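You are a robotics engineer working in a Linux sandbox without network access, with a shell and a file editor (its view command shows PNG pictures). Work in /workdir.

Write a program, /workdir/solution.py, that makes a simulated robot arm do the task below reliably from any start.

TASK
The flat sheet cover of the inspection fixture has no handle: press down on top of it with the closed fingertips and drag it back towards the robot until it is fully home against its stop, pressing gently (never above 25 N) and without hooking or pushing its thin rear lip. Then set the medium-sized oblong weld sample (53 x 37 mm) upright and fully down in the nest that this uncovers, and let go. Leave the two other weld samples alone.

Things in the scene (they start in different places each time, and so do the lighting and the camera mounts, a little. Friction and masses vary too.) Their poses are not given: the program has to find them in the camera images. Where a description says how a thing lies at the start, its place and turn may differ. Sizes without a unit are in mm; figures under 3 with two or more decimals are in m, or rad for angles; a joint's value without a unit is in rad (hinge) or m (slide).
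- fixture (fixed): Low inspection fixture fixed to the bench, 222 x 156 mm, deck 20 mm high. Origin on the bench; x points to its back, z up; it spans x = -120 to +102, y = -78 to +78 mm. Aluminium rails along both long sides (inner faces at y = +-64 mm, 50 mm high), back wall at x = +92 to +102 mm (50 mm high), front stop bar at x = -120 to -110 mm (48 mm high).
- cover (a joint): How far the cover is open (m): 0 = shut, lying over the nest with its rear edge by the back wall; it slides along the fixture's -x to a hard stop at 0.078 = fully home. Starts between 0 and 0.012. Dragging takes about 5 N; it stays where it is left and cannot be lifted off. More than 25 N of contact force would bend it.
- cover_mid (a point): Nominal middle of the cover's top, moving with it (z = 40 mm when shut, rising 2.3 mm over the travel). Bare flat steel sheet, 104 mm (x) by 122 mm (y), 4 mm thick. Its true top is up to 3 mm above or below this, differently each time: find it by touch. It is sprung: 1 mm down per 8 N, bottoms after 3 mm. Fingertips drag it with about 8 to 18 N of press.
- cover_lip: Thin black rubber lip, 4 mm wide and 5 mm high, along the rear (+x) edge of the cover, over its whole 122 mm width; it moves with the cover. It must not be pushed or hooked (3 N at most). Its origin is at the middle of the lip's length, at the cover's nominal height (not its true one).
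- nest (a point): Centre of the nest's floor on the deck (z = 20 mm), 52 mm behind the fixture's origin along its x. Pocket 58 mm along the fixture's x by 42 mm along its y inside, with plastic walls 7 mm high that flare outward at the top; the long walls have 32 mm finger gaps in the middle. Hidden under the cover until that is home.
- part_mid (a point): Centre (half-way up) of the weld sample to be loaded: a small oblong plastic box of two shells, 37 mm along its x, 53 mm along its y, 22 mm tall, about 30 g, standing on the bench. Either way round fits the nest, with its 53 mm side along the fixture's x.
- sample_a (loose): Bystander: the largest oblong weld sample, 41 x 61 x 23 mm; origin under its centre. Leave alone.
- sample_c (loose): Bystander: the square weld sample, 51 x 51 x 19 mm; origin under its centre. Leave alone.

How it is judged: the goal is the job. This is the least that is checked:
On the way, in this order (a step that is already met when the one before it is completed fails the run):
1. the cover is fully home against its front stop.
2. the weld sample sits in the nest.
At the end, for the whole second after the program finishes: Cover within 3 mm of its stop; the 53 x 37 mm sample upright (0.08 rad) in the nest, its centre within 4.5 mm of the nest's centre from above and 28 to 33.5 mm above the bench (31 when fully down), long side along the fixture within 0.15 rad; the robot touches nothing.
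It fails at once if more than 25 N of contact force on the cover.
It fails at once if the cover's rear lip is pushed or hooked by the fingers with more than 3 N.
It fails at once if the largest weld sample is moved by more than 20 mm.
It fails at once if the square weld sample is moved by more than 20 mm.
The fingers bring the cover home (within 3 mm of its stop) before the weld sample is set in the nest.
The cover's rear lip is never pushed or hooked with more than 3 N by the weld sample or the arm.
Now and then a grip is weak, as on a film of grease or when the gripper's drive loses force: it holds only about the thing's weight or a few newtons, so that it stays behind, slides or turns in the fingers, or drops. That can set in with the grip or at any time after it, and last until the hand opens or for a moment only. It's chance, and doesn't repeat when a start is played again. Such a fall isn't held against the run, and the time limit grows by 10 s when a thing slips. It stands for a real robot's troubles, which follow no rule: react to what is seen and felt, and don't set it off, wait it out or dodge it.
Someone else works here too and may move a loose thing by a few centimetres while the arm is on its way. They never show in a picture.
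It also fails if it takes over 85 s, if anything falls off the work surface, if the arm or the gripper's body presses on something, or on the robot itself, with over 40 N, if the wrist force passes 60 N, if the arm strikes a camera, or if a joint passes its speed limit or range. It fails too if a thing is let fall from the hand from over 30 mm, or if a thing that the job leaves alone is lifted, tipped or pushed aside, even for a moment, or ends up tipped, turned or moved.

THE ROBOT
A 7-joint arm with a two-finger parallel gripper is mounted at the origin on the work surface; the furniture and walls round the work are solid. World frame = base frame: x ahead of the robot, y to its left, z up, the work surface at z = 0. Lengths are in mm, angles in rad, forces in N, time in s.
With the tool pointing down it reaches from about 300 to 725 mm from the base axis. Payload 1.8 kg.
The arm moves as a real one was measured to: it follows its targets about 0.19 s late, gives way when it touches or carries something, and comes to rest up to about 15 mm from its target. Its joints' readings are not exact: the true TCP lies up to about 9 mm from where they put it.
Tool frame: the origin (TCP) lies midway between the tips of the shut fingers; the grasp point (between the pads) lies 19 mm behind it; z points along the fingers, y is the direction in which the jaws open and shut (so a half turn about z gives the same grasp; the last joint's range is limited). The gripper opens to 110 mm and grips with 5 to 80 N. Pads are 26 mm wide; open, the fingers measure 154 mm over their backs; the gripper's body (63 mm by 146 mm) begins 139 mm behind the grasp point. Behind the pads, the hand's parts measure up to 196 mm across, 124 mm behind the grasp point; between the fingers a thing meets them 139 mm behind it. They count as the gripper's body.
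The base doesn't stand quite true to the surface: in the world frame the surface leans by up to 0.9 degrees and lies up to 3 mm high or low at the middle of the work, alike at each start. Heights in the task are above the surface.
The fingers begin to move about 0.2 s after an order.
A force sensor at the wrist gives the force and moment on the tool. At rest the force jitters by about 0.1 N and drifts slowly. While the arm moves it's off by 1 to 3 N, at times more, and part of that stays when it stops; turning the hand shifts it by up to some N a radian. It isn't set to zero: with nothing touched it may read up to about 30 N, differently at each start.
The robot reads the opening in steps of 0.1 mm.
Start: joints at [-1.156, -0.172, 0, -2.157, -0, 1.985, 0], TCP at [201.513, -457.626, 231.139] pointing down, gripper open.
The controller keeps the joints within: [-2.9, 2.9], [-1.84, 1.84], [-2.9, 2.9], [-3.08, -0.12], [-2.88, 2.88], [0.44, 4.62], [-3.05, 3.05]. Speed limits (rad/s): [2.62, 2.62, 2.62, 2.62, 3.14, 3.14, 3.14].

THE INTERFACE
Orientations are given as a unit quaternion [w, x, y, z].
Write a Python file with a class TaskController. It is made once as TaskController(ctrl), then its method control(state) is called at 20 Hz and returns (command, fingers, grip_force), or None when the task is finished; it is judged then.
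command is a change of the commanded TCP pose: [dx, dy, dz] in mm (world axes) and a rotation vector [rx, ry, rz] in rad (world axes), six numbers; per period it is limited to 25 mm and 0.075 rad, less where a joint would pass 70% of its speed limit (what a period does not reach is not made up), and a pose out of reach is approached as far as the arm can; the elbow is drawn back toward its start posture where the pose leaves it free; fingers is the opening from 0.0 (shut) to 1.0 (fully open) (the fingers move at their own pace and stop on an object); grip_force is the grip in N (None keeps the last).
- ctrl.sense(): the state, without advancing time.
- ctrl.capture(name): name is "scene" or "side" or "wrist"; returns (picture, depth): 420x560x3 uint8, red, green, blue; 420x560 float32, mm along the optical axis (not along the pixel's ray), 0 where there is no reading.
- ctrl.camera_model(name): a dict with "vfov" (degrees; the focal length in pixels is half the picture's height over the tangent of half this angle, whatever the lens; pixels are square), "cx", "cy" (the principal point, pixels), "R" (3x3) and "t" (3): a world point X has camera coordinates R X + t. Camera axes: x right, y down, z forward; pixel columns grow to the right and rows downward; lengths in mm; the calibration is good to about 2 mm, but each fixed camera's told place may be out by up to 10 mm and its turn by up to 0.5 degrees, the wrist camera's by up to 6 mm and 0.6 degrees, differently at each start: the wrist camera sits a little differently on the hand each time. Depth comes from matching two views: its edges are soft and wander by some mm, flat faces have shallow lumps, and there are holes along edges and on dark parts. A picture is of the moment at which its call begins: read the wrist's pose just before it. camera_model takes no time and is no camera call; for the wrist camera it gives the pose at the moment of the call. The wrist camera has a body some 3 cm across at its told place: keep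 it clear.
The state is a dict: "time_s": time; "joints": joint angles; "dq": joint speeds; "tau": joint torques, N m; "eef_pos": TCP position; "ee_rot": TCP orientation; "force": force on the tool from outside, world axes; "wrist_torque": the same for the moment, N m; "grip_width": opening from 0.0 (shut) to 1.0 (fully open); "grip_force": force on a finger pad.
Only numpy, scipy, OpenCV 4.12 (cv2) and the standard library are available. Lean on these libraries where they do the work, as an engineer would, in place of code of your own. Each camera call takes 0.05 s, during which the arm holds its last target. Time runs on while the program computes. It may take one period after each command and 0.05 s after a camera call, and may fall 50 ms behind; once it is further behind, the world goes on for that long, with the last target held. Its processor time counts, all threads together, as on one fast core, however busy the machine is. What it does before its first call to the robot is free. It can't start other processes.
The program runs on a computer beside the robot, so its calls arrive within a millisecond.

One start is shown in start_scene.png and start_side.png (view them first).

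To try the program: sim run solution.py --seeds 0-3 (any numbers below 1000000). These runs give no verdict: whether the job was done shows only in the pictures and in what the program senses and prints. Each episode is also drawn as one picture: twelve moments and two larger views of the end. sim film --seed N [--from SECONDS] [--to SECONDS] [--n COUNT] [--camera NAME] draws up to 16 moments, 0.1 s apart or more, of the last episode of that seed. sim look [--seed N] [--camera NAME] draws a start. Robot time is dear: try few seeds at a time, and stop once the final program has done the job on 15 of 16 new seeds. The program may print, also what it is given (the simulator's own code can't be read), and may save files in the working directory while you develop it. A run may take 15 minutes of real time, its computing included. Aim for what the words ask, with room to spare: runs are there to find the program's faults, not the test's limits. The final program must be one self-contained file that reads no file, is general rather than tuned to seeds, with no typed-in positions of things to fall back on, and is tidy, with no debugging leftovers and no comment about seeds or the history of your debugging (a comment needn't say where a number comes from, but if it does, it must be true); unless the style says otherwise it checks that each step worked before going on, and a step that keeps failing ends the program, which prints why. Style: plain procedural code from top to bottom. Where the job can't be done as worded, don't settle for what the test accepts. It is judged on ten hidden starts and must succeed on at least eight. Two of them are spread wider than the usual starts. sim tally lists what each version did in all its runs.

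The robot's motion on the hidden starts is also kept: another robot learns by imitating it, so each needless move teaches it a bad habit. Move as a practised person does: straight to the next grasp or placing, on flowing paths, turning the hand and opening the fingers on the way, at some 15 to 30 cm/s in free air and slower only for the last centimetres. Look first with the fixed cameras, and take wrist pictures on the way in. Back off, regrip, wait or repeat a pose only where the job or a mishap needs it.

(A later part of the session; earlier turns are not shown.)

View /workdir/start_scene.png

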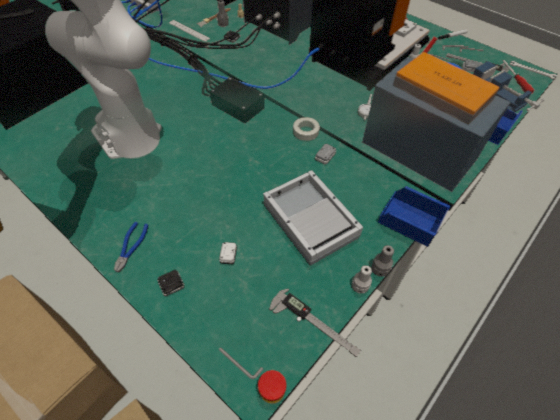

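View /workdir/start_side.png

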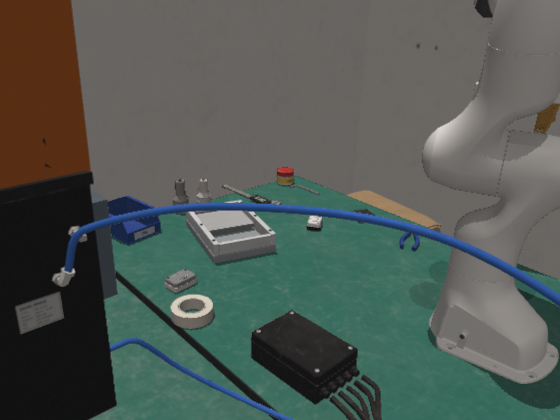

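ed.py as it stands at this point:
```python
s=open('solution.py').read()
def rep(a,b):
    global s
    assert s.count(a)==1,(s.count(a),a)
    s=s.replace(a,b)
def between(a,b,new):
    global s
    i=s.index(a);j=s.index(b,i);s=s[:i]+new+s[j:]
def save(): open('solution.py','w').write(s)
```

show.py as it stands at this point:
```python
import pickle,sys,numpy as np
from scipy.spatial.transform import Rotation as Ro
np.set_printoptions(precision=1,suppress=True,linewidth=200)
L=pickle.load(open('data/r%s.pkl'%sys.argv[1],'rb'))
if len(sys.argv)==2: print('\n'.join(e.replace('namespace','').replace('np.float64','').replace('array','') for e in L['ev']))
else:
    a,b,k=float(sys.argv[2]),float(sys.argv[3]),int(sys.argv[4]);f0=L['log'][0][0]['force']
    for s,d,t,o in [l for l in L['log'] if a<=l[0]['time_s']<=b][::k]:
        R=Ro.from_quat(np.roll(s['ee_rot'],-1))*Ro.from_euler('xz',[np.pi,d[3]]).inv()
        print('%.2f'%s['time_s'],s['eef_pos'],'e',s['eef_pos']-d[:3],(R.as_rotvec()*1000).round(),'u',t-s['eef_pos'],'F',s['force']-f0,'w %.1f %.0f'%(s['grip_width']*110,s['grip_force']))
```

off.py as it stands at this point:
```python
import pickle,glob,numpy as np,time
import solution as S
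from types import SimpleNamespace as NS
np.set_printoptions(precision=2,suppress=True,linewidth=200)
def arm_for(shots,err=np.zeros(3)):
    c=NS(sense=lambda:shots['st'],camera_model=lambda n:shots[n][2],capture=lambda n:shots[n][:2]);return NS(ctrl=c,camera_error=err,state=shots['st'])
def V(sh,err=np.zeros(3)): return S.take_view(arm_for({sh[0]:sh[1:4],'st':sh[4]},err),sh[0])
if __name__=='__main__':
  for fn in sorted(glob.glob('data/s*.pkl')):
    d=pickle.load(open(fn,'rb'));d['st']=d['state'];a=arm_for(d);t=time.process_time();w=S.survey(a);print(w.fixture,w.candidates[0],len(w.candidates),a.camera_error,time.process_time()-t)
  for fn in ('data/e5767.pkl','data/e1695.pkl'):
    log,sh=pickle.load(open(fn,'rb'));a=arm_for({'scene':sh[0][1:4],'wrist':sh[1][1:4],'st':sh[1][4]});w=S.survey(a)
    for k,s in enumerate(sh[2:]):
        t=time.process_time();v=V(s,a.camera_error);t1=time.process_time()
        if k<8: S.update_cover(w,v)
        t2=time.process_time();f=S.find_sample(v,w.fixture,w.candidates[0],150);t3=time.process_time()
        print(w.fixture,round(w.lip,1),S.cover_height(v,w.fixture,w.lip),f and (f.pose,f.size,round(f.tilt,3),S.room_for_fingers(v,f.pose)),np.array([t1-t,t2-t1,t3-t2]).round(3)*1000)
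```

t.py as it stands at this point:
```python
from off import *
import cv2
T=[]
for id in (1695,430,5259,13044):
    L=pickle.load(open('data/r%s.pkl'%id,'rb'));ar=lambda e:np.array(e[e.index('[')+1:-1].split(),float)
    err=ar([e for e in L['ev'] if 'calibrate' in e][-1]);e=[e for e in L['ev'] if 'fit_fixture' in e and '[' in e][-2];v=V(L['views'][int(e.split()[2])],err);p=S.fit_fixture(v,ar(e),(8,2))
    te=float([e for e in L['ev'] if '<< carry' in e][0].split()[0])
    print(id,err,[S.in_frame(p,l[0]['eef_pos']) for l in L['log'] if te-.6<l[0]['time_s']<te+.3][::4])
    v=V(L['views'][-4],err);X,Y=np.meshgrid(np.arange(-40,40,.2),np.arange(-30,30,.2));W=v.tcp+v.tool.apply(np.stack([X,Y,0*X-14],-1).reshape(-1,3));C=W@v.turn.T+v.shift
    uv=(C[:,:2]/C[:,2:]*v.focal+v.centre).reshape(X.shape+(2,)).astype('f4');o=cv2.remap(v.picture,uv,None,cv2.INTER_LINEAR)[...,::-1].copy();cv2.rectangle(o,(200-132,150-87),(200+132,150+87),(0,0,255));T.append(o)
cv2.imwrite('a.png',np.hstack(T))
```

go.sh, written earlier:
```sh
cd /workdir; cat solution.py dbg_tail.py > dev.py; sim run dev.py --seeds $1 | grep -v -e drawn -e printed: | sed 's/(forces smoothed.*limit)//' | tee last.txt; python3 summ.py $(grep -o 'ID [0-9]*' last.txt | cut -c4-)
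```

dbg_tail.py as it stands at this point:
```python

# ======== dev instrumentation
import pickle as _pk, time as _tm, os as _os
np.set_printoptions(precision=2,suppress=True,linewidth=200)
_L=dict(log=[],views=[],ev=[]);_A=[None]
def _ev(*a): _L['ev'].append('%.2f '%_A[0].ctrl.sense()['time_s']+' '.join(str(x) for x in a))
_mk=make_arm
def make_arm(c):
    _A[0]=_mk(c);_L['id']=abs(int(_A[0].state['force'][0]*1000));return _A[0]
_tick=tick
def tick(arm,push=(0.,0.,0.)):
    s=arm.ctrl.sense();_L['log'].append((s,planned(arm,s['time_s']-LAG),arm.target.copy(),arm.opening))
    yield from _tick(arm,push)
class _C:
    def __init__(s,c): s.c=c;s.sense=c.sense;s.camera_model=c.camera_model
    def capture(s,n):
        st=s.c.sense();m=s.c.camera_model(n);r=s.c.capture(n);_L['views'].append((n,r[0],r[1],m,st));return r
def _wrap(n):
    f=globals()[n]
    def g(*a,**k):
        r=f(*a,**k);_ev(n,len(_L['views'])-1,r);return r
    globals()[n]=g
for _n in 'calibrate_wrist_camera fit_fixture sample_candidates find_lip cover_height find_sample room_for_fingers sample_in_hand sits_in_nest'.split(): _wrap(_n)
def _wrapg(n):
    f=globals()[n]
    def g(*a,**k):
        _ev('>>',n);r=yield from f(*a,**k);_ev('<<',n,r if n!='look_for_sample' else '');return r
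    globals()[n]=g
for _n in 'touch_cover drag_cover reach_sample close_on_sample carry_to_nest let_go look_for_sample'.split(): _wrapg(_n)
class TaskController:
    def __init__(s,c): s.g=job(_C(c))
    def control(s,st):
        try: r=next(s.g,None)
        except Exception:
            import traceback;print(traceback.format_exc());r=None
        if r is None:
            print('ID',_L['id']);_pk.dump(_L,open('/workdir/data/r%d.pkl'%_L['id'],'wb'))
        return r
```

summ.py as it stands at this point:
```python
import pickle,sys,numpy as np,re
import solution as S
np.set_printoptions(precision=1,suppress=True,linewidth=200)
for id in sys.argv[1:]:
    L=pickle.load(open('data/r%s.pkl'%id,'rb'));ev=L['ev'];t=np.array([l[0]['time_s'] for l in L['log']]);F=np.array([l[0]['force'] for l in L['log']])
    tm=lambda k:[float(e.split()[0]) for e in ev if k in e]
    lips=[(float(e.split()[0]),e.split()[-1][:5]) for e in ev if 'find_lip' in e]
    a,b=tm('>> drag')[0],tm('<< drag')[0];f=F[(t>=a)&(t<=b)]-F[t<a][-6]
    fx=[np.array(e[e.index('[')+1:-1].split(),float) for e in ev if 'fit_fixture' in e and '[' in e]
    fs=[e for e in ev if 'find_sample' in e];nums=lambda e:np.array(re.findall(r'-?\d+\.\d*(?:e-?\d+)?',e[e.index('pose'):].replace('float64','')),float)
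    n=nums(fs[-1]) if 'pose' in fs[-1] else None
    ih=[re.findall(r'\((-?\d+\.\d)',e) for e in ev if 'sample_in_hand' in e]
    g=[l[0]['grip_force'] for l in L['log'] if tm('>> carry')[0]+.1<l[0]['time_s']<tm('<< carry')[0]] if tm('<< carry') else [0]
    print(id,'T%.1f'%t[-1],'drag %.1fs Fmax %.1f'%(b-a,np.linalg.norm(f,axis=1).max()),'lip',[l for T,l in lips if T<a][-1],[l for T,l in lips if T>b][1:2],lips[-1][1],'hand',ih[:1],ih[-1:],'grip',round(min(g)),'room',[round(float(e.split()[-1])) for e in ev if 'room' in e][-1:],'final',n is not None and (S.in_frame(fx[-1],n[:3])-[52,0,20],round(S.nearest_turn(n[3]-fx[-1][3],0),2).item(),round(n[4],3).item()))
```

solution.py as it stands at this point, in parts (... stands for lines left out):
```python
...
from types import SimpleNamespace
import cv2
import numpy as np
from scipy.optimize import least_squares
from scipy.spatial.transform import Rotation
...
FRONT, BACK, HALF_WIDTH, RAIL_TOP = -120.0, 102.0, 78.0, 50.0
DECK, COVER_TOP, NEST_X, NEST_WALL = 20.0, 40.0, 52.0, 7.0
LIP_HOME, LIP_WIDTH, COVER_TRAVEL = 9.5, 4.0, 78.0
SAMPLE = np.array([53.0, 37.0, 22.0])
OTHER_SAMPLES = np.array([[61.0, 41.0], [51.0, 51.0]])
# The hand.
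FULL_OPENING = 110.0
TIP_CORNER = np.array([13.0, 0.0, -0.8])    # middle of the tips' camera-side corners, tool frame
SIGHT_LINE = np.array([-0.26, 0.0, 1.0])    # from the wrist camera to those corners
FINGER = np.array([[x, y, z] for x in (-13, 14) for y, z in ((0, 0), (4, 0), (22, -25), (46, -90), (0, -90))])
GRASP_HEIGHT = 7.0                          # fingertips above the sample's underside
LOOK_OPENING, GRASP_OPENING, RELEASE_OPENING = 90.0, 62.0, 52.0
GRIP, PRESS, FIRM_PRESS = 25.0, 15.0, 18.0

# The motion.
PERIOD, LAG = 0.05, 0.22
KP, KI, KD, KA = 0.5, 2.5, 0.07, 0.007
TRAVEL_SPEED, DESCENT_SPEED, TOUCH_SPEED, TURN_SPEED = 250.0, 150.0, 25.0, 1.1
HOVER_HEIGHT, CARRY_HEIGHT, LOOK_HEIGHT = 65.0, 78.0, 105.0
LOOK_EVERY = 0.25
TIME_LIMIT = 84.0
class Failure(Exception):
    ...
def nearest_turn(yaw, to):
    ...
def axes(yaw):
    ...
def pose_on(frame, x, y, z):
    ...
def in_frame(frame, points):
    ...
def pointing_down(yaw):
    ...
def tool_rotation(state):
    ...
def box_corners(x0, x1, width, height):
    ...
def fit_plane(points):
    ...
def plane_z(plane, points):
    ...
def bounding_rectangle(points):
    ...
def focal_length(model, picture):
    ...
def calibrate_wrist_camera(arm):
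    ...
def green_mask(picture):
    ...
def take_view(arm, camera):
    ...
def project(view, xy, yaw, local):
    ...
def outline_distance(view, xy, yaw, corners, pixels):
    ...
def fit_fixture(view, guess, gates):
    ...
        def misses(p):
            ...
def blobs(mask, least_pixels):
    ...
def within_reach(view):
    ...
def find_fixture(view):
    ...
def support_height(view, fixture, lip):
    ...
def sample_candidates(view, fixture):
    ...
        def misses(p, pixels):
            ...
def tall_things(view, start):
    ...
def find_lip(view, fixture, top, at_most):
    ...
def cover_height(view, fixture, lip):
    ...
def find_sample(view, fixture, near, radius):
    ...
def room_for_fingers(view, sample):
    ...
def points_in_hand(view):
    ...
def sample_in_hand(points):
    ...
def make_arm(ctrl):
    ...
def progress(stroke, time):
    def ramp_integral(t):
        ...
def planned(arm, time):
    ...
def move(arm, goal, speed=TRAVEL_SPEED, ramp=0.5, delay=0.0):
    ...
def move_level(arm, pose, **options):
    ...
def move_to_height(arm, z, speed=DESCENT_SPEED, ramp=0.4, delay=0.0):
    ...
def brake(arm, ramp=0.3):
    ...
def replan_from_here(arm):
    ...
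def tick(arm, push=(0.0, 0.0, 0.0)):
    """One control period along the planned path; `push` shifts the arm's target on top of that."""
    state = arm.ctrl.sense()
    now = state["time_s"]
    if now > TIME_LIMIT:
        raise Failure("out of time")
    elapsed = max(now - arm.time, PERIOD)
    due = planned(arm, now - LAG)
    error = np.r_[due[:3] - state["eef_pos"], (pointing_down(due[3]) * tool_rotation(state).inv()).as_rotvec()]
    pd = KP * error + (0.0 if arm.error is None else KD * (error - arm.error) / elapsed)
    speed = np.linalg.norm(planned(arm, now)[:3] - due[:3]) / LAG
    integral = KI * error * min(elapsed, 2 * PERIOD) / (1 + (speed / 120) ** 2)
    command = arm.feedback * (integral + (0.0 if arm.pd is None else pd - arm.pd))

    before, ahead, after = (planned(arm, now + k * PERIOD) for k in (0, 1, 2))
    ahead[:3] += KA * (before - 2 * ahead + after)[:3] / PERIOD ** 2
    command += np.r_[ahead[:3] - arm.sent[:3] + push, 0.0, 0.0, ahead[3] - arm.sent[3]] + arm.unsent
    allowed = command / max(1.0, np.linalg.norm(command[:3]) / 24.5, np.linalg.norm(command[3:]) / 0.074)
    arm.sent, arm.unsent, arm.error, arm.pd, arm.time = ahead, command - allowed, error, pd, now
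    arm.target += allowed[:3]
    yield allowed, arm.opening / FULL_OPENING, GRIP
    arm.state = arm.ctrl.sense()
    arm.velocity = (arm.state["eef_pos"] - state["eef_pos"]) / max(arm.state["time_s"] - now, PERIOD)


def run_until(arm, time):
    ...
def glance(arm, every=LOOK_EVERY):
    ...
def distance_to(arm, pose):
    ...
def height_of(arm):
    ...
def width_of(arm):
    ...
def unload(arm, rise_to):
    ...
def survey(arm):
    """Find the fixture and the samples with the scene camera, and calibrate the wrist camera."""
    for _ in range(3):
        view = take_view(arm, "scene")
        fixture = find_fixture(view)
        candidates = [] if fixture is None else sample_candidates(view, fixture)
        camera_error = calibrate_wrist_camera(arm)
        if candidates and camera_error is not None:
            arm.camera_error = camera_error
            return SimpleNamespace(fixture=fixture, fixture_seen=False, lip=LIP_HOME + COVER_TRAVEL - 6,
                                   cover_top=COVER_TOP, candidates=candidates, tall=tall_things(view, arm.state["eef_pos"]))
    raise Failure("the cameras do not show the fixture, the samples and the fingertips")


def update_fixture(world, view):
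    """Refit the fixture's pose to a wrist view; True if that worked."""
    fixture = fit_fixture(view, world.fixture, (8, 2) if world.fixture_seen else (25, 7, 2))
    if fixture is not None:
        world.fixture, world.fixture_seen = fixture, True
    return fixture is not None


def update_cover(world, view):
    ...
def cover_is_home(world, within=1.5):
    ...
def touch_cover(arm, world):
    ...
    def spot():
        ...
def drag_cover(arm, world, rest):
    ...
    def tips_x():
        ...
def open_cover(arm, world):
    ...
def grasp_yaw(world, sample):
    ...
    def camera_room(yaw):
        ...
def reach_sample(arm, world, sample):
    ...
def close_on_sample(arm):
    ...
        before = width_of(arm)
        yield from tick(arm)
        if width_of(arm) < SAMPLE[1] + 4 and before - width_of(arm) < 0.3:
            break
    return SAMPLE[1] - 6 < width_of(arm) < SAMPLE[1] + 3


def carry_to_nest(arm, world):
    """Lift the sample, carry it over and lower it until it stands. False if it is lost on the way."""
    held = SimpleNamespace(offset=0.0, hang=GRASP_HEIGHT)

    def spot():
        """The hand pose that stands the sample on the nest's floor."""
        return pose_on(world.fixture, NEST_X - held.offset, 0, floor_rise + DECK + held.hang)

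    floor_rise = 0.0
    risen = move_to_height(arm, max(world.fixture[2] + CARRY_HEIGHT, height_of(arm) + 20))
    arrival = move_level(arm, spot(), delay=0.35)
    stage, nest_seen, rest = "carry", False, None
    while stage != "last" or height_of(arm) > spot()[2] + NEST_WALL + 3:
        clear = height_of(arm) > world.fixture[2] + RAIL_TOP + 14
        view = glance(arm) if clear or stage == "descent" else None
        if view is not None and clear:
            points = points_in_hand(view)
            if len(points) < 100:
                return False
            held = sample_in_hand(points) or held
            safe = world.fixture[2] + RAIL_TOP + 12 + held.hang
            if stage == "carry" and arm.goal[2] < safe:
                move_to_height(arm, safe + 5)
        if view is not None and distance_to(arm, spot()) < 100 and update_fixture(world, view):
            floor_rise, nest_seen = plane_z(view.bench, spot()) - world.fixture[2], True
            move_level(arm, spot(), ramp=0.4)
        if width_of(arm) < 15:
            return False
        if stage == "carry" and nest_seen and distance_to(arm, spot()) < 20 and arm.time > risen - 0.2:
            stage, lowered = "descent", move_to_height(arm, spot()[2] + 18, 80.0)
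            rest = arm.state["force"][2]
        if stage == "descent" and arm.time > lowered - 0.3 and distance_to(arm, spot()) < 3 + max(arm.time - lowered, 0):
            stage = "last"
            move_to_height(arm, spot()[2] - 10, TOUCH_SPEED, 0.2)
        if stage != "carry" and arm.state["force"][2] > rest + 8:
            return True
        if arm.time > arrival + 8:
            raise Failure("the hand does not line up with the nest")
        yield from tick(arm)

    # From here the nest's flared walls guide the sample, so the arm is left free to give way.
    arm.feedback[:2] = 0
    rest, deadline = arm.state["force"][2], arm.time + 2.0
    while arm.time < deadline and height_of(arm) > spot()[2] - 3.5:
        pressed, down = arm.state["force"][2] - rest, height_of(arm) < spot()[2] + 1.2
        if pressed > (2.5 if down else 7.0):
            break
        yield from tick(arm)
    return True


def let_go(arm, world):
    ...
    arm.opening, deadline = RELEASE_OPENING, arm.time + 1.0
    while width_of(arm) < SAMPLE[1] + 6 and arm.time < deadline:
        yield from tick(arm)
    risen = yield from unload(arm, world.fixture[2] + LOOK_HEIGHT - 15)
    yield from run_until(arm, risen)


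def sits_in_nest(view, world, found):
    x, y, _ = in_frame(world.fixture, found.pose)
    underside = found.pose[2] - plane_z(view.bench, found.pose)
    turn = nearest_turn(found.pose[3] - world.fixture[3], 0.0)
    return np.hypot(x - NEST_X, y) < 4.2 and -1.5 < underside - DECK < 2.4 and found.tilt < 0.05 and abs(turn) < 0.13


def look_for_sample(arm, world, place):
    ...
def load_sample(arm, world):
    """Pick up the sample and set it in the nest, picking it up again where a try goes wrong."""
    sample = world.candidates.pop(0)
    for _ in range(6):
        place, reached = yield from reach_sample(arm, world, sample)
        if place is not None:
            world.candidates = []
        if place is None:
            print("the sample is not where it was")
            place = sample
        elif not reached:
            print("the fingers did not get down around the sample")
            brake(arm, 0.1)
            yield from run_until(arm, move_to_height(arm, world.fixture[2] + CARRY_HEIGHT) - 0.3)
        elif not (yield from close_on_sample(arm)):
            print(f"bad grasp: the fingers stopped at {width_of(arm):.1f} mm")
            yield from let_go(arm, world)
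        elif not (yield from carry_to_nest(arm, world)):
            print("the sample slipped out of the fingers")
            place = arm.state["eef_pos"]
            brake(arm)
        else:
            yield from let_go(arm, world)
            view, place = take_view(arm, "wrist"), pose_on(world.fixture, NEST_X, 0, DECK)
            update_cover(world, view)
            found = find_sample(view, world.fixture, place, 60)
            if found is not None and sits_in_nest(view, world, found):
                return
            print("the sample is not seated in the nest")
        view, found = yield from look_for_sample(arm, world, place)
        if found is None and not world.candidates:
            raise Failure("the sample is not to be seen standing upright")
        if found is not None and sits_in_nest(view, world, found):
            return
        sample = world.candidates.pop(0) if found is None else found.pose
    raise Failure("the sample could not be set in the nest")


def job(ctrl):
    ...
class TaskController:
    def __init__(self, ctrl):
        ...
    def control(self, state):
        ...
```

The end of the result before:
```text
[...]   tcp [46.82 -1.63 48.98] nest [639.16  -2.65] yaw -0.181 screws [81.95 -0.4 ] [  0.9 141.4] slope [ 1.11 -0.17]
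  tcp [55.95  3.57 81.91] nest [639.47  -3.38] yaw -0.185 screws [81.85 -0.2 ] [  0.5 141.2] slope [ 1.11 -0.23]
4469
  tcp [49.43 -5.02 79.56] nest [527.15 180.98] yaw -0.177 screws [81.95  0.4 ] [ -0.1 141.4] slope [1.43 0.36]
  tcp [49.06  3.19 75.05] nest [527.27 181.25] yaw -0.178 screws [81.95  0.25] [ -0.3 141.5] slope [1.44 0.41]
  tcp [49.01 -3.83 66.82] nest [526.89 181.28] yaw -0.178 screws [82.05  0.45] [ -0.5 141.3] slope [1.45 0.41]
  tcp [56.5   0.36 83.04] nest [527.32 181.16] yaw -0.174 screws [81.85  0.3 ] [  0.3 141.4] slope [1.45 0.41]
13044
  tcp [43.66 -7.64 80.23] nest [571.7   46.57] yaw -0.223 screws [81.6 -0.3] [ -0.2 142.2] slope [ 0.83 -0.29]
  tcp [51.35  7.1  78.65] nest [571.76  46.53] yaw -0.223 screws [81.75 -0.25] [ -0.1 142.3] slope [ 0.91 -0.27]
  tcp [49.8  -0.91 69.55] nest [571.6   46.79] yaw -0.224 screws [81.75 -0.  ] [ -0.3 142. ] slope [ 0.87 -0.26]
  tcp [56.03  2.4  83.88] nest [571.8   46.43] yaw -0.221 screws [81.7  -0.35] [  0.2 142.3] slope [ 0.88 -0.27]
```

```bash
cd /workdir; python3 - <<'E'
from ed import *
rep('''    integral = KI * error * min(elapsed, 2 * PERIOD) / (1 + (speed / 120) ** 2)
''','''    # Small errors are integrated faster, to get through the joints' friction.
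    boosted = error + np.r_[1.5 * np.clip(error[:2], -1.2, 1.2), 0.0, 0.0, 0.0, 0.0]
    integral = KI * boosted * min(elapsed, 2 * PERIOD) / (1 + (speed / 120) ** 2)
''')
between('def carry_to_nest','def sits_in_nest','''def nest_pose(world, held):
    """The hand pose that stands the held sample on the nest's floor."""
    pose = pose_on(world.fixture, NEST_X - held.offset, 0, 0)
    pose[2] = plane_z(world.bench, pose) + DECK + held.hang
    return pose


def carry_to_nest(arm, world):
    """Lift the sample and bring it over the nest, watching how it lies in the fingers.
    Returns that, or None if it is lost on the way."""
    held = SimpleNamespace(offset=0.0, hang=GRASP_HEIGHT)
    risen = move_to_height(arm, max(world.fixture[2] + CARRY_HEIGHT, height_of(arm) + 20))
    arrival = move_level(arm, nest_pose(world, held), delay=0.35)
    nest_seen = False
    while not (nest_seen and distance_to(arm, nest_pose(world, held)) < 20 and arm.time > risen - 0.2):
        view = glance(arm) if height_of(arm) > world.fixture[2] + RAIL_TOP + 14 else None
        if view is not None:
            points = points_in_hand(view)
            if len(points) < 100:
                return None
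            held = sample_in_hand(points) or held
            safe = world.fixture[2] + RAIL_TOP + 12 + held.hang
            if arm.goal[2] < safe:
                move_to_height(arm, safe + 5)
            if distance_to(arm, nest_pose(world, held)) < 100 and update_fixture(world, view):
                nest_seen = True
                move_level(arm, nest_pose(world, held), ramp=0.4)
        if width_of(arm) < EMPTY_WIDTH:
            return None
        if arm.time > arrival + 4:
            raise Failure("the wrist camera does not find the nest")
        yield from tick(arm)
    return held


def lower_into_nest(arm, world, held):
    """Lower the sample until it stands on something, looking at the fixture all the way down.
    Returns its height above the nest's floor, or None if it is lost on the way."""
    def clearance():
        return height_of(arm) - nest_pose(world, held)[2]

    lowered = move_to_height(arm, nest_pose(world, held)[2] + NEST_WALL + 4, 55.0)
    entering, rest = False, arm.state["force"][2]
    while clearance() > -3.5 and arm.time < lowered + 4:
        view = glance(arm, 0.2) if clearance() > NEST_WALL else None
        if view is not None and update_fixture(world, view):
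            move_level(arm, nest_pose(world, held), ramp=0.2)
        if width_of(arm) < EMPTY_WIDTH:
            return None
        lined_up = distance_to(arm, nest_pose(world, held)) < 1.8 + max(arm.time - lowered, 0.0)
        if not entering and lined_up and arm.time > lowered - 0.3:
            entering = True
            move_to_height(arm, nest_pose(world, held)[2] - 12, 20.0, 0.2)
        pressed = arm.state["force"][2] - rest
        if pressed > (2.5 if clearance() < 1.2 else 4.5):
            break
        if clearance() > NEST_WALL + 1 and pressed < 2:
            rest += 0.3 * pressed
        yield from tick(arm)
    return clearance()


def set_in_nest(arm, world):
    """Carry the sample over and stand it in the nest. False if it is lost on the way."""
    held = yield from carry_to_nest(arm, world)
    for tries_left in (2, 1, 0):
        left = None if held is None else (yield from lower_into_nest(arm, world, held))
        if left is None or left < 1.8 or not tries_left:
            return left is not None
        print(f"the sample stands {left:.1f} mm too high: lifting it to line it up again")
        yield from run_until(arm, (yield from unload(arm, nest_pose(world, held)[2] + NEST_WALL + max(left, 6))))


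def let_go(arm, world):
    """Open the fingers and rise until the whole nest is in view."""
    replan_from_here(arm)
    arm.feedback[:] = 0
    arm.opening, deadline = RELEASE_OPENING, arm.time + 1.0
    while width_of(arm) < SAMPLE[1] + 6 and arm.time < deadline:
        yield from tick(arm, [0.0, 0.0, 0.2 * (height_of(arm) - arm.target[2])])
    risen = yield from unload(arm, world.fixture[2] + LOOK_HEIGHT - 15)
    yield from run_until(arm, risen)


''')
rep('elif not (yield from carry_to_nest(arm, world)):','elif not (yield from set_in_nest(arm, world)):')
rep('world.fixture, world.fixture_seen = fixture, True','world.fixture, world.bench, world.fixture_seen = fixture, view.bench, True')
rep('SimpleNamespace(fixture=fixture, fixture_seen=False, lip=LIP_HOME + COVER_TRAVEL - 6,\n                                   cover_top=COVER_TOP, candidates=candidates, tall=tall_things(view, arm.state["eef_pos"]))','''SimpleNamespace(fixture=fixture, bench=view.bench, fixture_seen=False,
                                   lip=LIP_HOME + COVER_TRAVEL - 6, cover_top=COVER_TOP,
                                   candidates=candidates, tall=tall_things(view, arm.state["eef_pos"]))''')
rep('GRIP, PRESS,','EMPTY_WIDTH = 15.0                          # fingers shut further than this hold nothing\nGRIP, PRESS,')
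rep('-1.5 < underside - DECK < 2.4 and found.tilt < 0.05','-1.5 < underside - DECK < 2.4 and found.tilt < 0.035')
save()
E
sed -i 's/carry_to_nest let_go/carry_to_nest lower_into_nest let_go/' dbg_tail.py
sed -i "s/'grip',round/'low',[e.split()[-1][:4] for e in ev if '<< lower' in e],'grip',round/" summ.py
bash go.sh 8-9;  python3 show.py 5829 12.8 15.8 2; python3 show.py 205 13.4 16 2
```

```text
seed 8: ran (17.97 s, 0.07 s of it while the program computed)
  peaks : {'wrist_N': 16.29, 'joint_speed': 0.21}; upsets: ['sample_b was moved 16 mm at 8.7 s']
    done: the cover is home and the sample sits in the nest
    ID 205
seed 9: ran (17.55 s, 0.05 s of it while the program computed)
  peaks : {'wrist_N': 16.12, 'joint_speed': 0.3}; upsets: ['sample_b was moved 22 mm at 2.4 s']
    done: the cover is home and the sample sits in the nest
    ID 5829
2 run
205 T16.5 drag 2.3s Fmax 17.0 lip 80.40 ['10.18'] 10.18 hand [['2.1', '7.2']] [['1.9', '7.3']] low ['0.49'] grip 25 room [110] final (array([ 0.2, -2. ,  1.3]), -0.01, 0.004)
5829 T16.1 drag 2.1s Fmax 16.6 lip 79.08 ['10.34'] 10.34 hand [['1.2', '7.5']] [['0.9', '7.6']] low ['-0.2'] grip 25 room [231] final (array([-1.2, -1.6,  1.2]), 0.01, 0.004)
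12.80 [611.1  54.4  84.9] e [-2.7  1.4  1.3] [  4. -13.   7.] u [ 8.2 14.6 -1.1] F [-1.   1.  -0.8] w 34.9 25
12.90 [615.6  68.5  85. ] e [-2.8  0.3  1.4] [  5. -12.  -3.] u [ 8.9 14.1 -1.7] F [-0.9  1.2  0. ] w 34.9 25
13.05 [621.5  83.6  84.5] e [-3.1 -2.7  0.8] [  3. -11. -14.] u [ 6.5  6.7 -0.9] F [-0.8  1.5 -0.2] w 34.9 25
13.15 [625.2  91.3  84.1] e [-2.1 -2.   0.4] [  4. -10. -16.] u [ 4.5  2.4 -1.1] F [-1.1  1.4 -0.2] w 34.9 25
13.30 [628.8  97.5  83.2] e [-0.5  0.4 -0.4] [  4.  -7. -11.] u [ 1.2 -4.9 -2.7] F [-0.6  1.2 -0.2] w 34.9 25
13.45 [630.4  98.4  81.3] e [ 0.8  1.2 -1.7] [ 4. -5. -2.] u [-0.8 -7.  -3.4] F [-0.6  1.5 -0.3] w 34.9 25
13.55 [630.1  96.5  79.1] e [ 0.7 -0.5 -1.6] [ 3. -2. -4.] u [-1.4 -3.  -7.3] F [-0.7  1.3 -0.2] w 34.9 25
13.70 [628.4  95.2  74.5] e [-0.7 -1.7  0.7] [-0.  5.  1.] u [  1.1  -0.5 -12.8] F [-0.5  1.1 -0.5] w 34.9 25
13.85 [625.8  96.2  67.4] e [-3.  -1.3  1.9] [-3. 14.  2.] u [  5.5  -1.8 -12.2] F [-0.8  1.1 -0.4] w 34.9 25
13.95 [626.2  96.7  61.5] e [-2.5 -1.   1.5] [-3. 15.  2.] u [  5.8  -1.5 -11.9] F [-1.   1.1 -0.1] w 34.9 25
14.10 [628.8  97.   53.4] e [0.  0.  1.5] [-3. 11.  4.] u [ 1.7 -2.5 -8.9] F [-0.8  1.5 -0.4] w 34.9 25
14.25 [629.5  96.5  47.7] e [ 0.8 -0.5  1.4] [-4. 11.  2.] u [ 1.4 -1.3 -6.3] F [-0.9  1.1 -0.6] w 34.9 25
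14.35 [630.   96.3  44.7] e [ 1.3 -0.8 -0. ] [-4.  8.  1.] u [-0.8  0.2 -4.5] F [-0.4  1.1 -0.8] w 34.9 25
14.50 [629.5  96.6  42. ] e [ 0.8 -0.7 -0.2] [-6.  6.  4.] u [-0.7  0.4 -4.6] F [-0.5  0.7 -0.8] w 34.9 25
14.65 [629.3  96.8  40.1] e [ 0.9 -0.7  0.9] [-7.  3.  7.] u [-0.8  0.6 -6.1] F [-0.6  1.  -0.1] w 34.9 25
14.75 [629.   96.4  38.2] e [ 0.7 -1.2  0.9] [-8.  1.  8.] u [-1.9  2.4 -7.3] F [-0.7  0.9 -0.2] w 34.9 25
14.85 [628.1  96.3  35.9] e [-0.1 -1.5  0.7] [-8.  1.  8.] u [-0.2  3.6 -6.9] F [-0.6  1.5  0.2] w 34.9 25
14.95 [627.7  96.7  33.8] e [-0.5 -1.1  0.6] [-9.  0.  9.] u [ 0.3  3.3 -7. ] F [-0.5  1.  -0.2] w 34.9 25
15.05 [628.1  96.9  33.5] e [0. 0. 0.] [-9. -1.  6.] u [ -0.5   3.8 -10.3] F [-1.6  1.   4.6] w 34.9 25
15.15 [628.5  97.   33.5] e [ 0.4  0.1 -0. ] [-8. -2.  4.] u [-0.8  3.7 -6.5] F [-1.1  1.   4. ] w 34.9 25
15.25 [628.7  97.   33.4] e [ 0.5  0.1 -0.1] [-7. -2.  2.] u [-1.   3.7 -4.2] F [-1.4  0.8  4.7] w 34.9 25
15.35 [628.6  97.3  33. ] e [-0.2  0.1 -0.3] [-6. -2.  0.] u [-0.5  2.3 -0. ] F [-0.8  1.1 -0.4] w 49.0 0
15.45 [628.4  97.4  32.8] e [-0.4  0.2 -0.5] [-6. -1. -2.] u [ 0.4 -0.2  6.8] F [-0.5  1.4 -0. ] w 51.7 0
15.55 [628.6  96.6  33. ] e [-0.2 -0.6 -0.4] [-5. -2. -4.] u [ 0.2  0.6 14.1] F [-0.8  1.2 -0.6] w 52.0 0
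15.65 [630.1  95.4  35.4] e [ 1.3 -1.8  0.3] [-5. -5. -6.] u [-1.3  1.8 22.3] F [-1.   1.  -0.5] w 52.0 0
15.75 [633.4  94.9  41.4] e [ 4.6 -2.2 -0.1] [ -3. -15.  -8.] u [-7.7  2.8 28.4] F [-0.8  1.  -0.4] w 52.0 0
13.40 [580.7 145.3  85.7] e [-5.9 -2.3  1.3] [ 10. -15. -19.] u [ 4.6  7.1 -1.8] F [ 2.1  1.5 -0.5] w 34.9 25
13.50 [582.7 155.5  84.3] e [-4.6 -2.3 -0.2] [ 10. -16. -18.] u [4.3 1.8 0.5] F [ 2.9  1.  -0.6] w 34.9 25
13.65 [584.9 162.   83.9] e [-2.6  1.5 -0.6] [ 10. -12. -13.] u [ 3.  -8.2 -1.9] F [ 2.8  1.2 -0.2] w 34.9 25
13.80 [587.6 160.7  83. ] e [ 0.1  1.3 -0.8] [  8. -10.  -8.] u [ 0.1 -9.1 -4.8] F [3.4 1.3 0.2] w 34.9 25
13.90 [587.9 157.   80.5] e [ 0.5 -2.3 -1. ] [ 6. -7. -9.] u [-1.  -0.7 -8.2] F [3.2 0.6 0. ] w 34.9 25
14.05 [585.8 155.7  74.8] e [-1.4 -3.5  0.2] [ 2.  2. -4.] u [  2.8   2.5 -11.7] F [ 2.4  0.3 -0.5] w 34.9 25
14.20 [582.6 158.5  67.6] e [-4.4 -0.4  1.3] [-1. 12.  3.] u [  8.6  -2.9 -11. ] F [2.4 0.7 0.1] w 34.9 25
14.30 [582.8 158.6  62. ] e [-4.2 -0.2  1.2] [-2. 14.  4.] u [  9.8  -2.6 -11.5] F [2.7 1.  0. ] w 34.9 25
14.45 [585.6 157.3  54.1] e [-1.4 -1.7  1.4] [-1. 10.  0.] u [ 5.7  1.2 -8.2] F [ 3.3  0.4 -0.1] w 34.9 25
14.60 [586.  157.8  48.2] e [-0.9 -1.3  1.5] [-2. 11.  1.] u [ 6.5  1.6 -4.4] F [ 2.9  0.6 -0.2] w 34.9 25
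14.70 [586.5 159.5  45.8] e [-0.3  0.3  0.6] [-2.  9.  4.] u [ 6.3 -0.9 -2.6] F [ 2.7  0.5 -0.5] w 34.9 25
14.85 [587.6 160.1  44.5] e [ 0.7  0.7 -0.5] [-3.  5.  6.] u [ 4.6 -2.3 -1.8] F [ 2.6  0.7 -0.8] w 34.9 25
15.00 [588.6 158.6  44.4] e [ 2.  -1.1  0.2] [-5.  3.  5.] u [ 2.6  0.7 -3.9] F [2.6 0.2 0.1] w 34.9 25
15.10 [589.3 158.4  44. ] e [ 2.9 -1.5  1.7] [-5.  1.  5.] u [-0.7  2.6 -8.5] F [ 2.9  0.2 -0. ] w 34.9 25
15.25 [589.2 159.7  41. ] e [ 2.7 -0.3  1.6] [-5. -1.  5.] u [-2.1  0.9 -9. ] F [ 2.9  0.5 -0.2] w 34.9 25
15.35 [588.1 160.2  37.7] e [1.7 0.2 0.3] [-6. -0.  6.] u [-0.7  0.1 -6.3] F [ 2.8  1.4 -0.4] w 34.9 25
15.45 [587.4 159.8  34.8] e [0. 0. 0.] [-7.  0.  6.] u [-0.3  1.1 -5. ] F [1.7 0.8 3.7] w 34.9 25
15.55 [588.  159.5  34.7] e [ 0.6 -0.2 -0.2] [-7. -2.  6.] u [-0.9  1.3 -3. ] F [2.6 1.2 2.2] w 34.9 25
15.65 [588.4 159.3  34.6] e [ 1.  -0.5 -0.2] [-8. -3.  6.] u [-1.3  1.6 -1.9] F [2.3 1.  2.9] w 34.9 25
15.75 [588.6 158.8  34.5] e [-0.  -0.4 -0.1] [-10.  -4.   6.] u [-1.   1.5  0.9] F [2.9 0.7 0. ] w 49.0 0
15.85 [588.8 158.   34.4] e [ 0.1 -1.2 -0.3] [-11.  -4.   5.] u [-0.1  1.2  6.5] F [3.  0.3 0.3] w 51.7 0
15.95 [589.1 157.2  34.6] e [ 0.4 -2.  -0.1] [-12.  -4.   3.] u [-0.4  2.  13.8] F [ 3.   0.6 -0.1] w 52.0 0
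```

```bash
cd /workdir; cat > t.py <<'E'
from off import *
import cv2,sys
T=[]
for id in (205,5829):
  L=pickle.load(open('data/r%s.pkl'%id,'rb'));ar=lambda e:np.array(e[e.index('[')+1:-1].split(),float)
  err=ar([e for e in L['ev'] if 'calibrate' in e][-1]);p=ar([e for e in L['ev'] if 'fit_fixture' in e and '[' in e][-1]);R=[]
  for k in(-2,-1):
    v=V(L['views'][k],err);p=S.fit_fixture(v,p,(8,2));l=S.in_frame(p,v.tcp);print(id,l,S.pose_on(p,52,0,0))
    X,Y=np.meshgrid(np.arange(10,100,.15),np.arange(36,-36,-.15))
    z=42 if k==-1 else l[2]+14
    uv=S.project(v,p[:2],p[3],np.stack([X,Y,0*X+z],-1)).astype('f4');o=cv2.remap(v.picture,uv,None,cv2.INTER_LINEAR)[...,::-1].copy()
    for y in(-17.5,17.5): cv2.line(o,(0,int((36-y)/.15)),(600,int((36-y)/.15)),(0,0,255))
    R.append(o)
    if k==-1:
        h=cv2.remap(v.height,uv,None,cv2.INTER_NEAREST);o=cv2.applyColorMap(np.clip((h-18)*9,0,255).astype('u1'),cv2.COLORMAP_TURBO)
        for y in(-17.5,17.5): cv2.line(o,(0,int((36-y)/.15)),(600,int((36-y)/.15)),(255,255,255))
        R.append(o)
  T.append(np.hstack(R))
cv2.imwrite('a.png',np.vstack(T))
E
python3 t.py
```

View /workdir/a.png

```text
205 [53.14 -1.97 37.67] [588.11 160.47   5.79   0.16]
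205 [57.68 -1.58 84.33] [588.38 159.28   5.7    0.16]
5829 [51.83 -1.26 35.05] [629.22  98.08   5.83   0.16]
5829 [56.   -1.25 82.9 ] [629.84  96.99   5.96   0.16]
```

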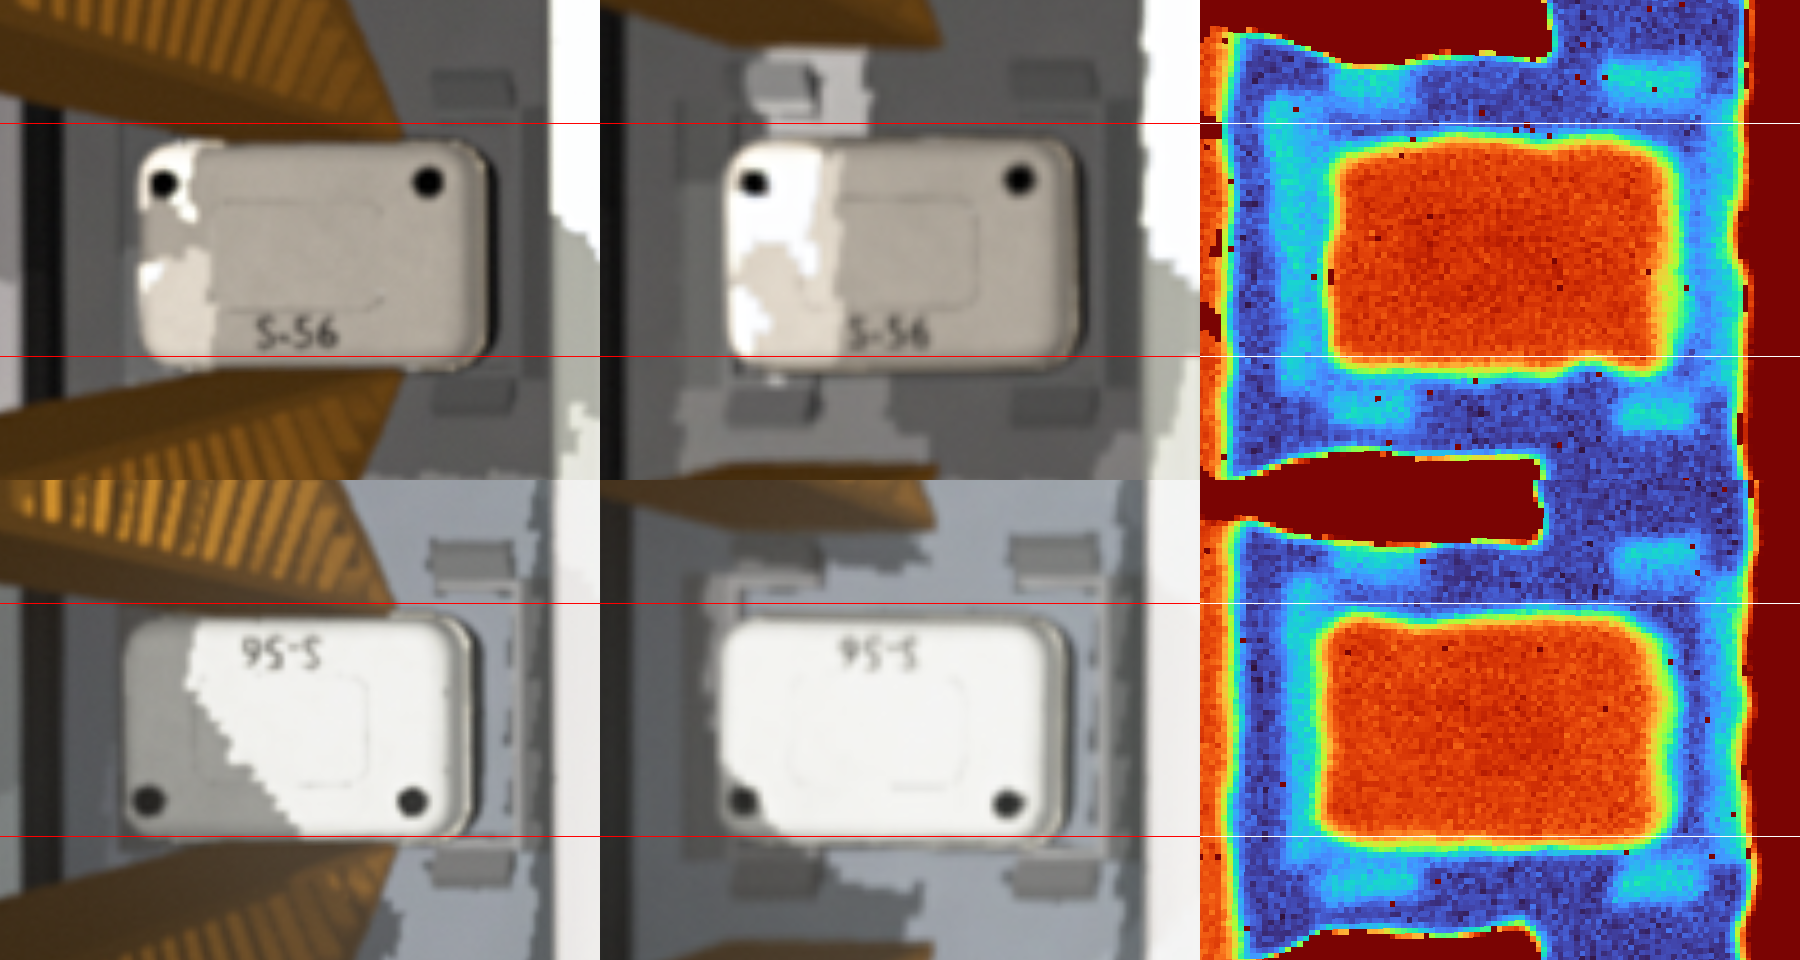

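```bash
cd /workdir; python3 - <<'E'
from ed import *
between('def lower_into_nest','def set_in_nest','''def aim_point(sightings):
    """Where the nest will seem to be at the bottom of the descent. The error in the arm's readings
    changes with height, so the (clearance, pose) sightings are extrapolated to no clearance."""
    clearances, poses = (np.array(column) for column in zip(*sightings))
    if np.ptp(clearances) < 12:
        return poses[-1]
    drift = np.clip(np.polyfit(clearances, poses[:, :2], 1)[0], -0.05, 0.05)
    return np.r_[poses[-1, :2] - drift * clearances[-1], poses[-1, 2:]]


def lower_into_nest(arm, world, held, sightings):
    """Lower the sample until it stands on something, looking at the fixture all the way down.
    Returns its height above the nest's floor, or None if it is lost on the way."""
    def clearance():
        return height_of(arm) - nest_pose(world, held)[2]

    lowered = move_to_height(arm, nest_pose(world, held)[2] + NEST_WALL + 4, 55.0)
    entering, rest = False, arm.state["force"][2]
    while clearance() > -3.5 and arm.time < lowered + 4:
        view = glance(arm, 0.2) if clearance() > NEST_WALL else None
        if view is not None and update_fixture(world, view):
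            sightings.append((clearance(), nest_pose(world, held)))
            move_level(arm, aim_point(sightings), ramp=0.2)
        if width_of(arm) < EMPTY_WIDTH:
            return None
        lined_up = distance_to(arm, arm.goal) < 1.8 + max(arm.time - lowered, 0.0)
        if not entering and lined_up and arm.time > lowered - 0.3:
            entering = True
            move_to_height(arm, nest_pose(world, held)[2] - 12, 20.0, 0.2)
        pressed = arm.state["force"][2] - rest
        if pressed > (2.5 if clearance() < 1.2 else 4.5):
            break
        if clearance() > NEST_WALL + 1 and pressed < 2:
            rest += 0.3 * pressed
        yield from tick(arm)
    return clearance()


''')
rep('''    held = yield from carry_to_nest(arm, world)
''','''    held, sightings = (yield from carry_to_nest(arm, world)), []
''')
rep('lower_into_nest(arm, world, held))','lower_into_nest(arm, world, held, sightings))')
save()
E
bash go.sh 13-24
```

```text
seed 13: stopped at 23.95 s: the program stopped with an error, or used up its computing time (23.95 s)
  peaks : {'wrist_N': 15.96, 'joint_speed': 0.52}; upsets: ['sample_b was moved 32 mm at 1.7 s']
    Traceback (most recent call last):
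      File "/workdir/dev.py", line 897, in control
        print('ID',_L['id']);_pk.dump(_L,open('/workdir/data/r%d.pkl'%_L['id'],'wb'))
                             ~~~~~~~~^^^^^^^^^^^^^^^^^^^^^^^^^^^^^^^^^^^^^^^^^^^^^^^^
    OSError: [Errno 27] File too large
    the sample stands 3.0 mm too high: lifting it to line it up again
    the sample stands 6.2 mm too high: lifting it to line it up again
    the sample is not seated in the nest
    stopped: the sample is not to be seen standing upright
    ID 2727
seed 14: ran (17.22 s, 0.07 s of it while the program computed)
  peaks : {'wrist_N': 16.11, 'joint_speed': 0.23}
    done: the cover is home and the sample sits in the nest
    ID 7197
seed 15: ran (16.73 s, 0.08 s of it while the program computed)
  peaks : {'wrist_N': 16.44, 'joint_speed': 0.25}
    done: the cover is home and the sample sits in the nest
    ID 2606
seed 16: ran (17.91 s, 0.11 s of it while the program computed)
  peaks : {'wrist_N': 16.49, 'joint_speed': 0.24}; upsets: ['sample_b was moved 20 mm at 1.5 s']
    done: the cover is home and the sample sits in the nest
    ID 6361
seed 17: ran (17.83 s, 0.08 s of it while the program computed)
  peaks : {'wrist_N': 16.22, 'joint_speed': 0.55}
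    done: the cover is home and the sample sits in the nest
    ID 14656
seed 18: ran (18.62 s, 0.07 s of it while the program computed)
  peaks : {'wrist_N': 16.83, 'joint_speed': 0.31}; upsets: ['sample_b was moved 35 mm at 8.1 s']
    done: the cover is home and the sample sits in the nest
    ID 6222
seed 19: ran (18.36 s, 0.06 s of it while the program computed)
  peaks : {'wrist_N': 16.2, 'joint_speed': 0.33}
    done: the cover is home and the sample sits in the nest
    ID 4687
seed 20: ran (17.95 s, 0.05 s of it while the program computed)
  peaks : {'wrist_N': 16.7, 'joint_speed': 0.26}; upsets: ['sample_b was moved 26 mm at 1.4 s']
    done: the cover is home and the sample sits in the nest
    ID 12426
seed 21: ran (17.91 s, 0.06 s of it while the program computed)
  peaks : {'wrist_N': 16.89, 'joint_speed': 0.27}
    done: the cover is home and the sample sits in the nest
    ID 7105
seed 22: stopped at 23.15 s: the program stopped with an error, or used up its computing time (23.15 s)
  peaks : {'wrist_N': 15.88, 'joint_speed': 0.29}
    Traceback (most recent call last):
      File "/workdir/dev.py", line 897, in control
        print('ID',_L['id']);_pk.dump(_L,open('/workdir/data/r%d.pkl'%_L['id'],'wb'))
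                             ~~~~~~~~^^^^^^^^^^^^^^^^^^^^^^^^^^^^^^^^^^^^^^^^^^^^^^^^
    OSError: [Errno 27] File too large
    the sample is not seated in the nest
    done: the cover is home and the sample sits in the nest
    ID 4840
seed 23: ran (18.7 s, 0.05 s of it while the program computed)
  peaks : {'wrist_N': 16.69, 'joint_speed': 0.48}; upsets: ['sample_b was moved 27 mm at 3.4 s']
    the sample is not where it was
    done: the cover is home and the sample sits in the nest
    ID 15202
seed 24: ran (16.87 s, 0.07 s of it while the program computed)
  peaks : {'wrist_N': 16.53, 'joint_speed': 0.27}; upsets: ['sample_b was moved 35 mm at 1.5 s']
    done: the cover is home and the sample sits in the nest
    ID 2256
12 run
Traceback (most recent call last):
  File "/workdir/summ.py", line 5, in <module>
    L=pickle.load(open('data/r%s.pkl'%id,'rb'));ev=L['ev'];t=np.array([l[0]['time_s'] for l in L['log']]);F=np.array([l[0]['force'] for l in L['log']])
_pickle.UnpicklingError: pickle data was truncated
```

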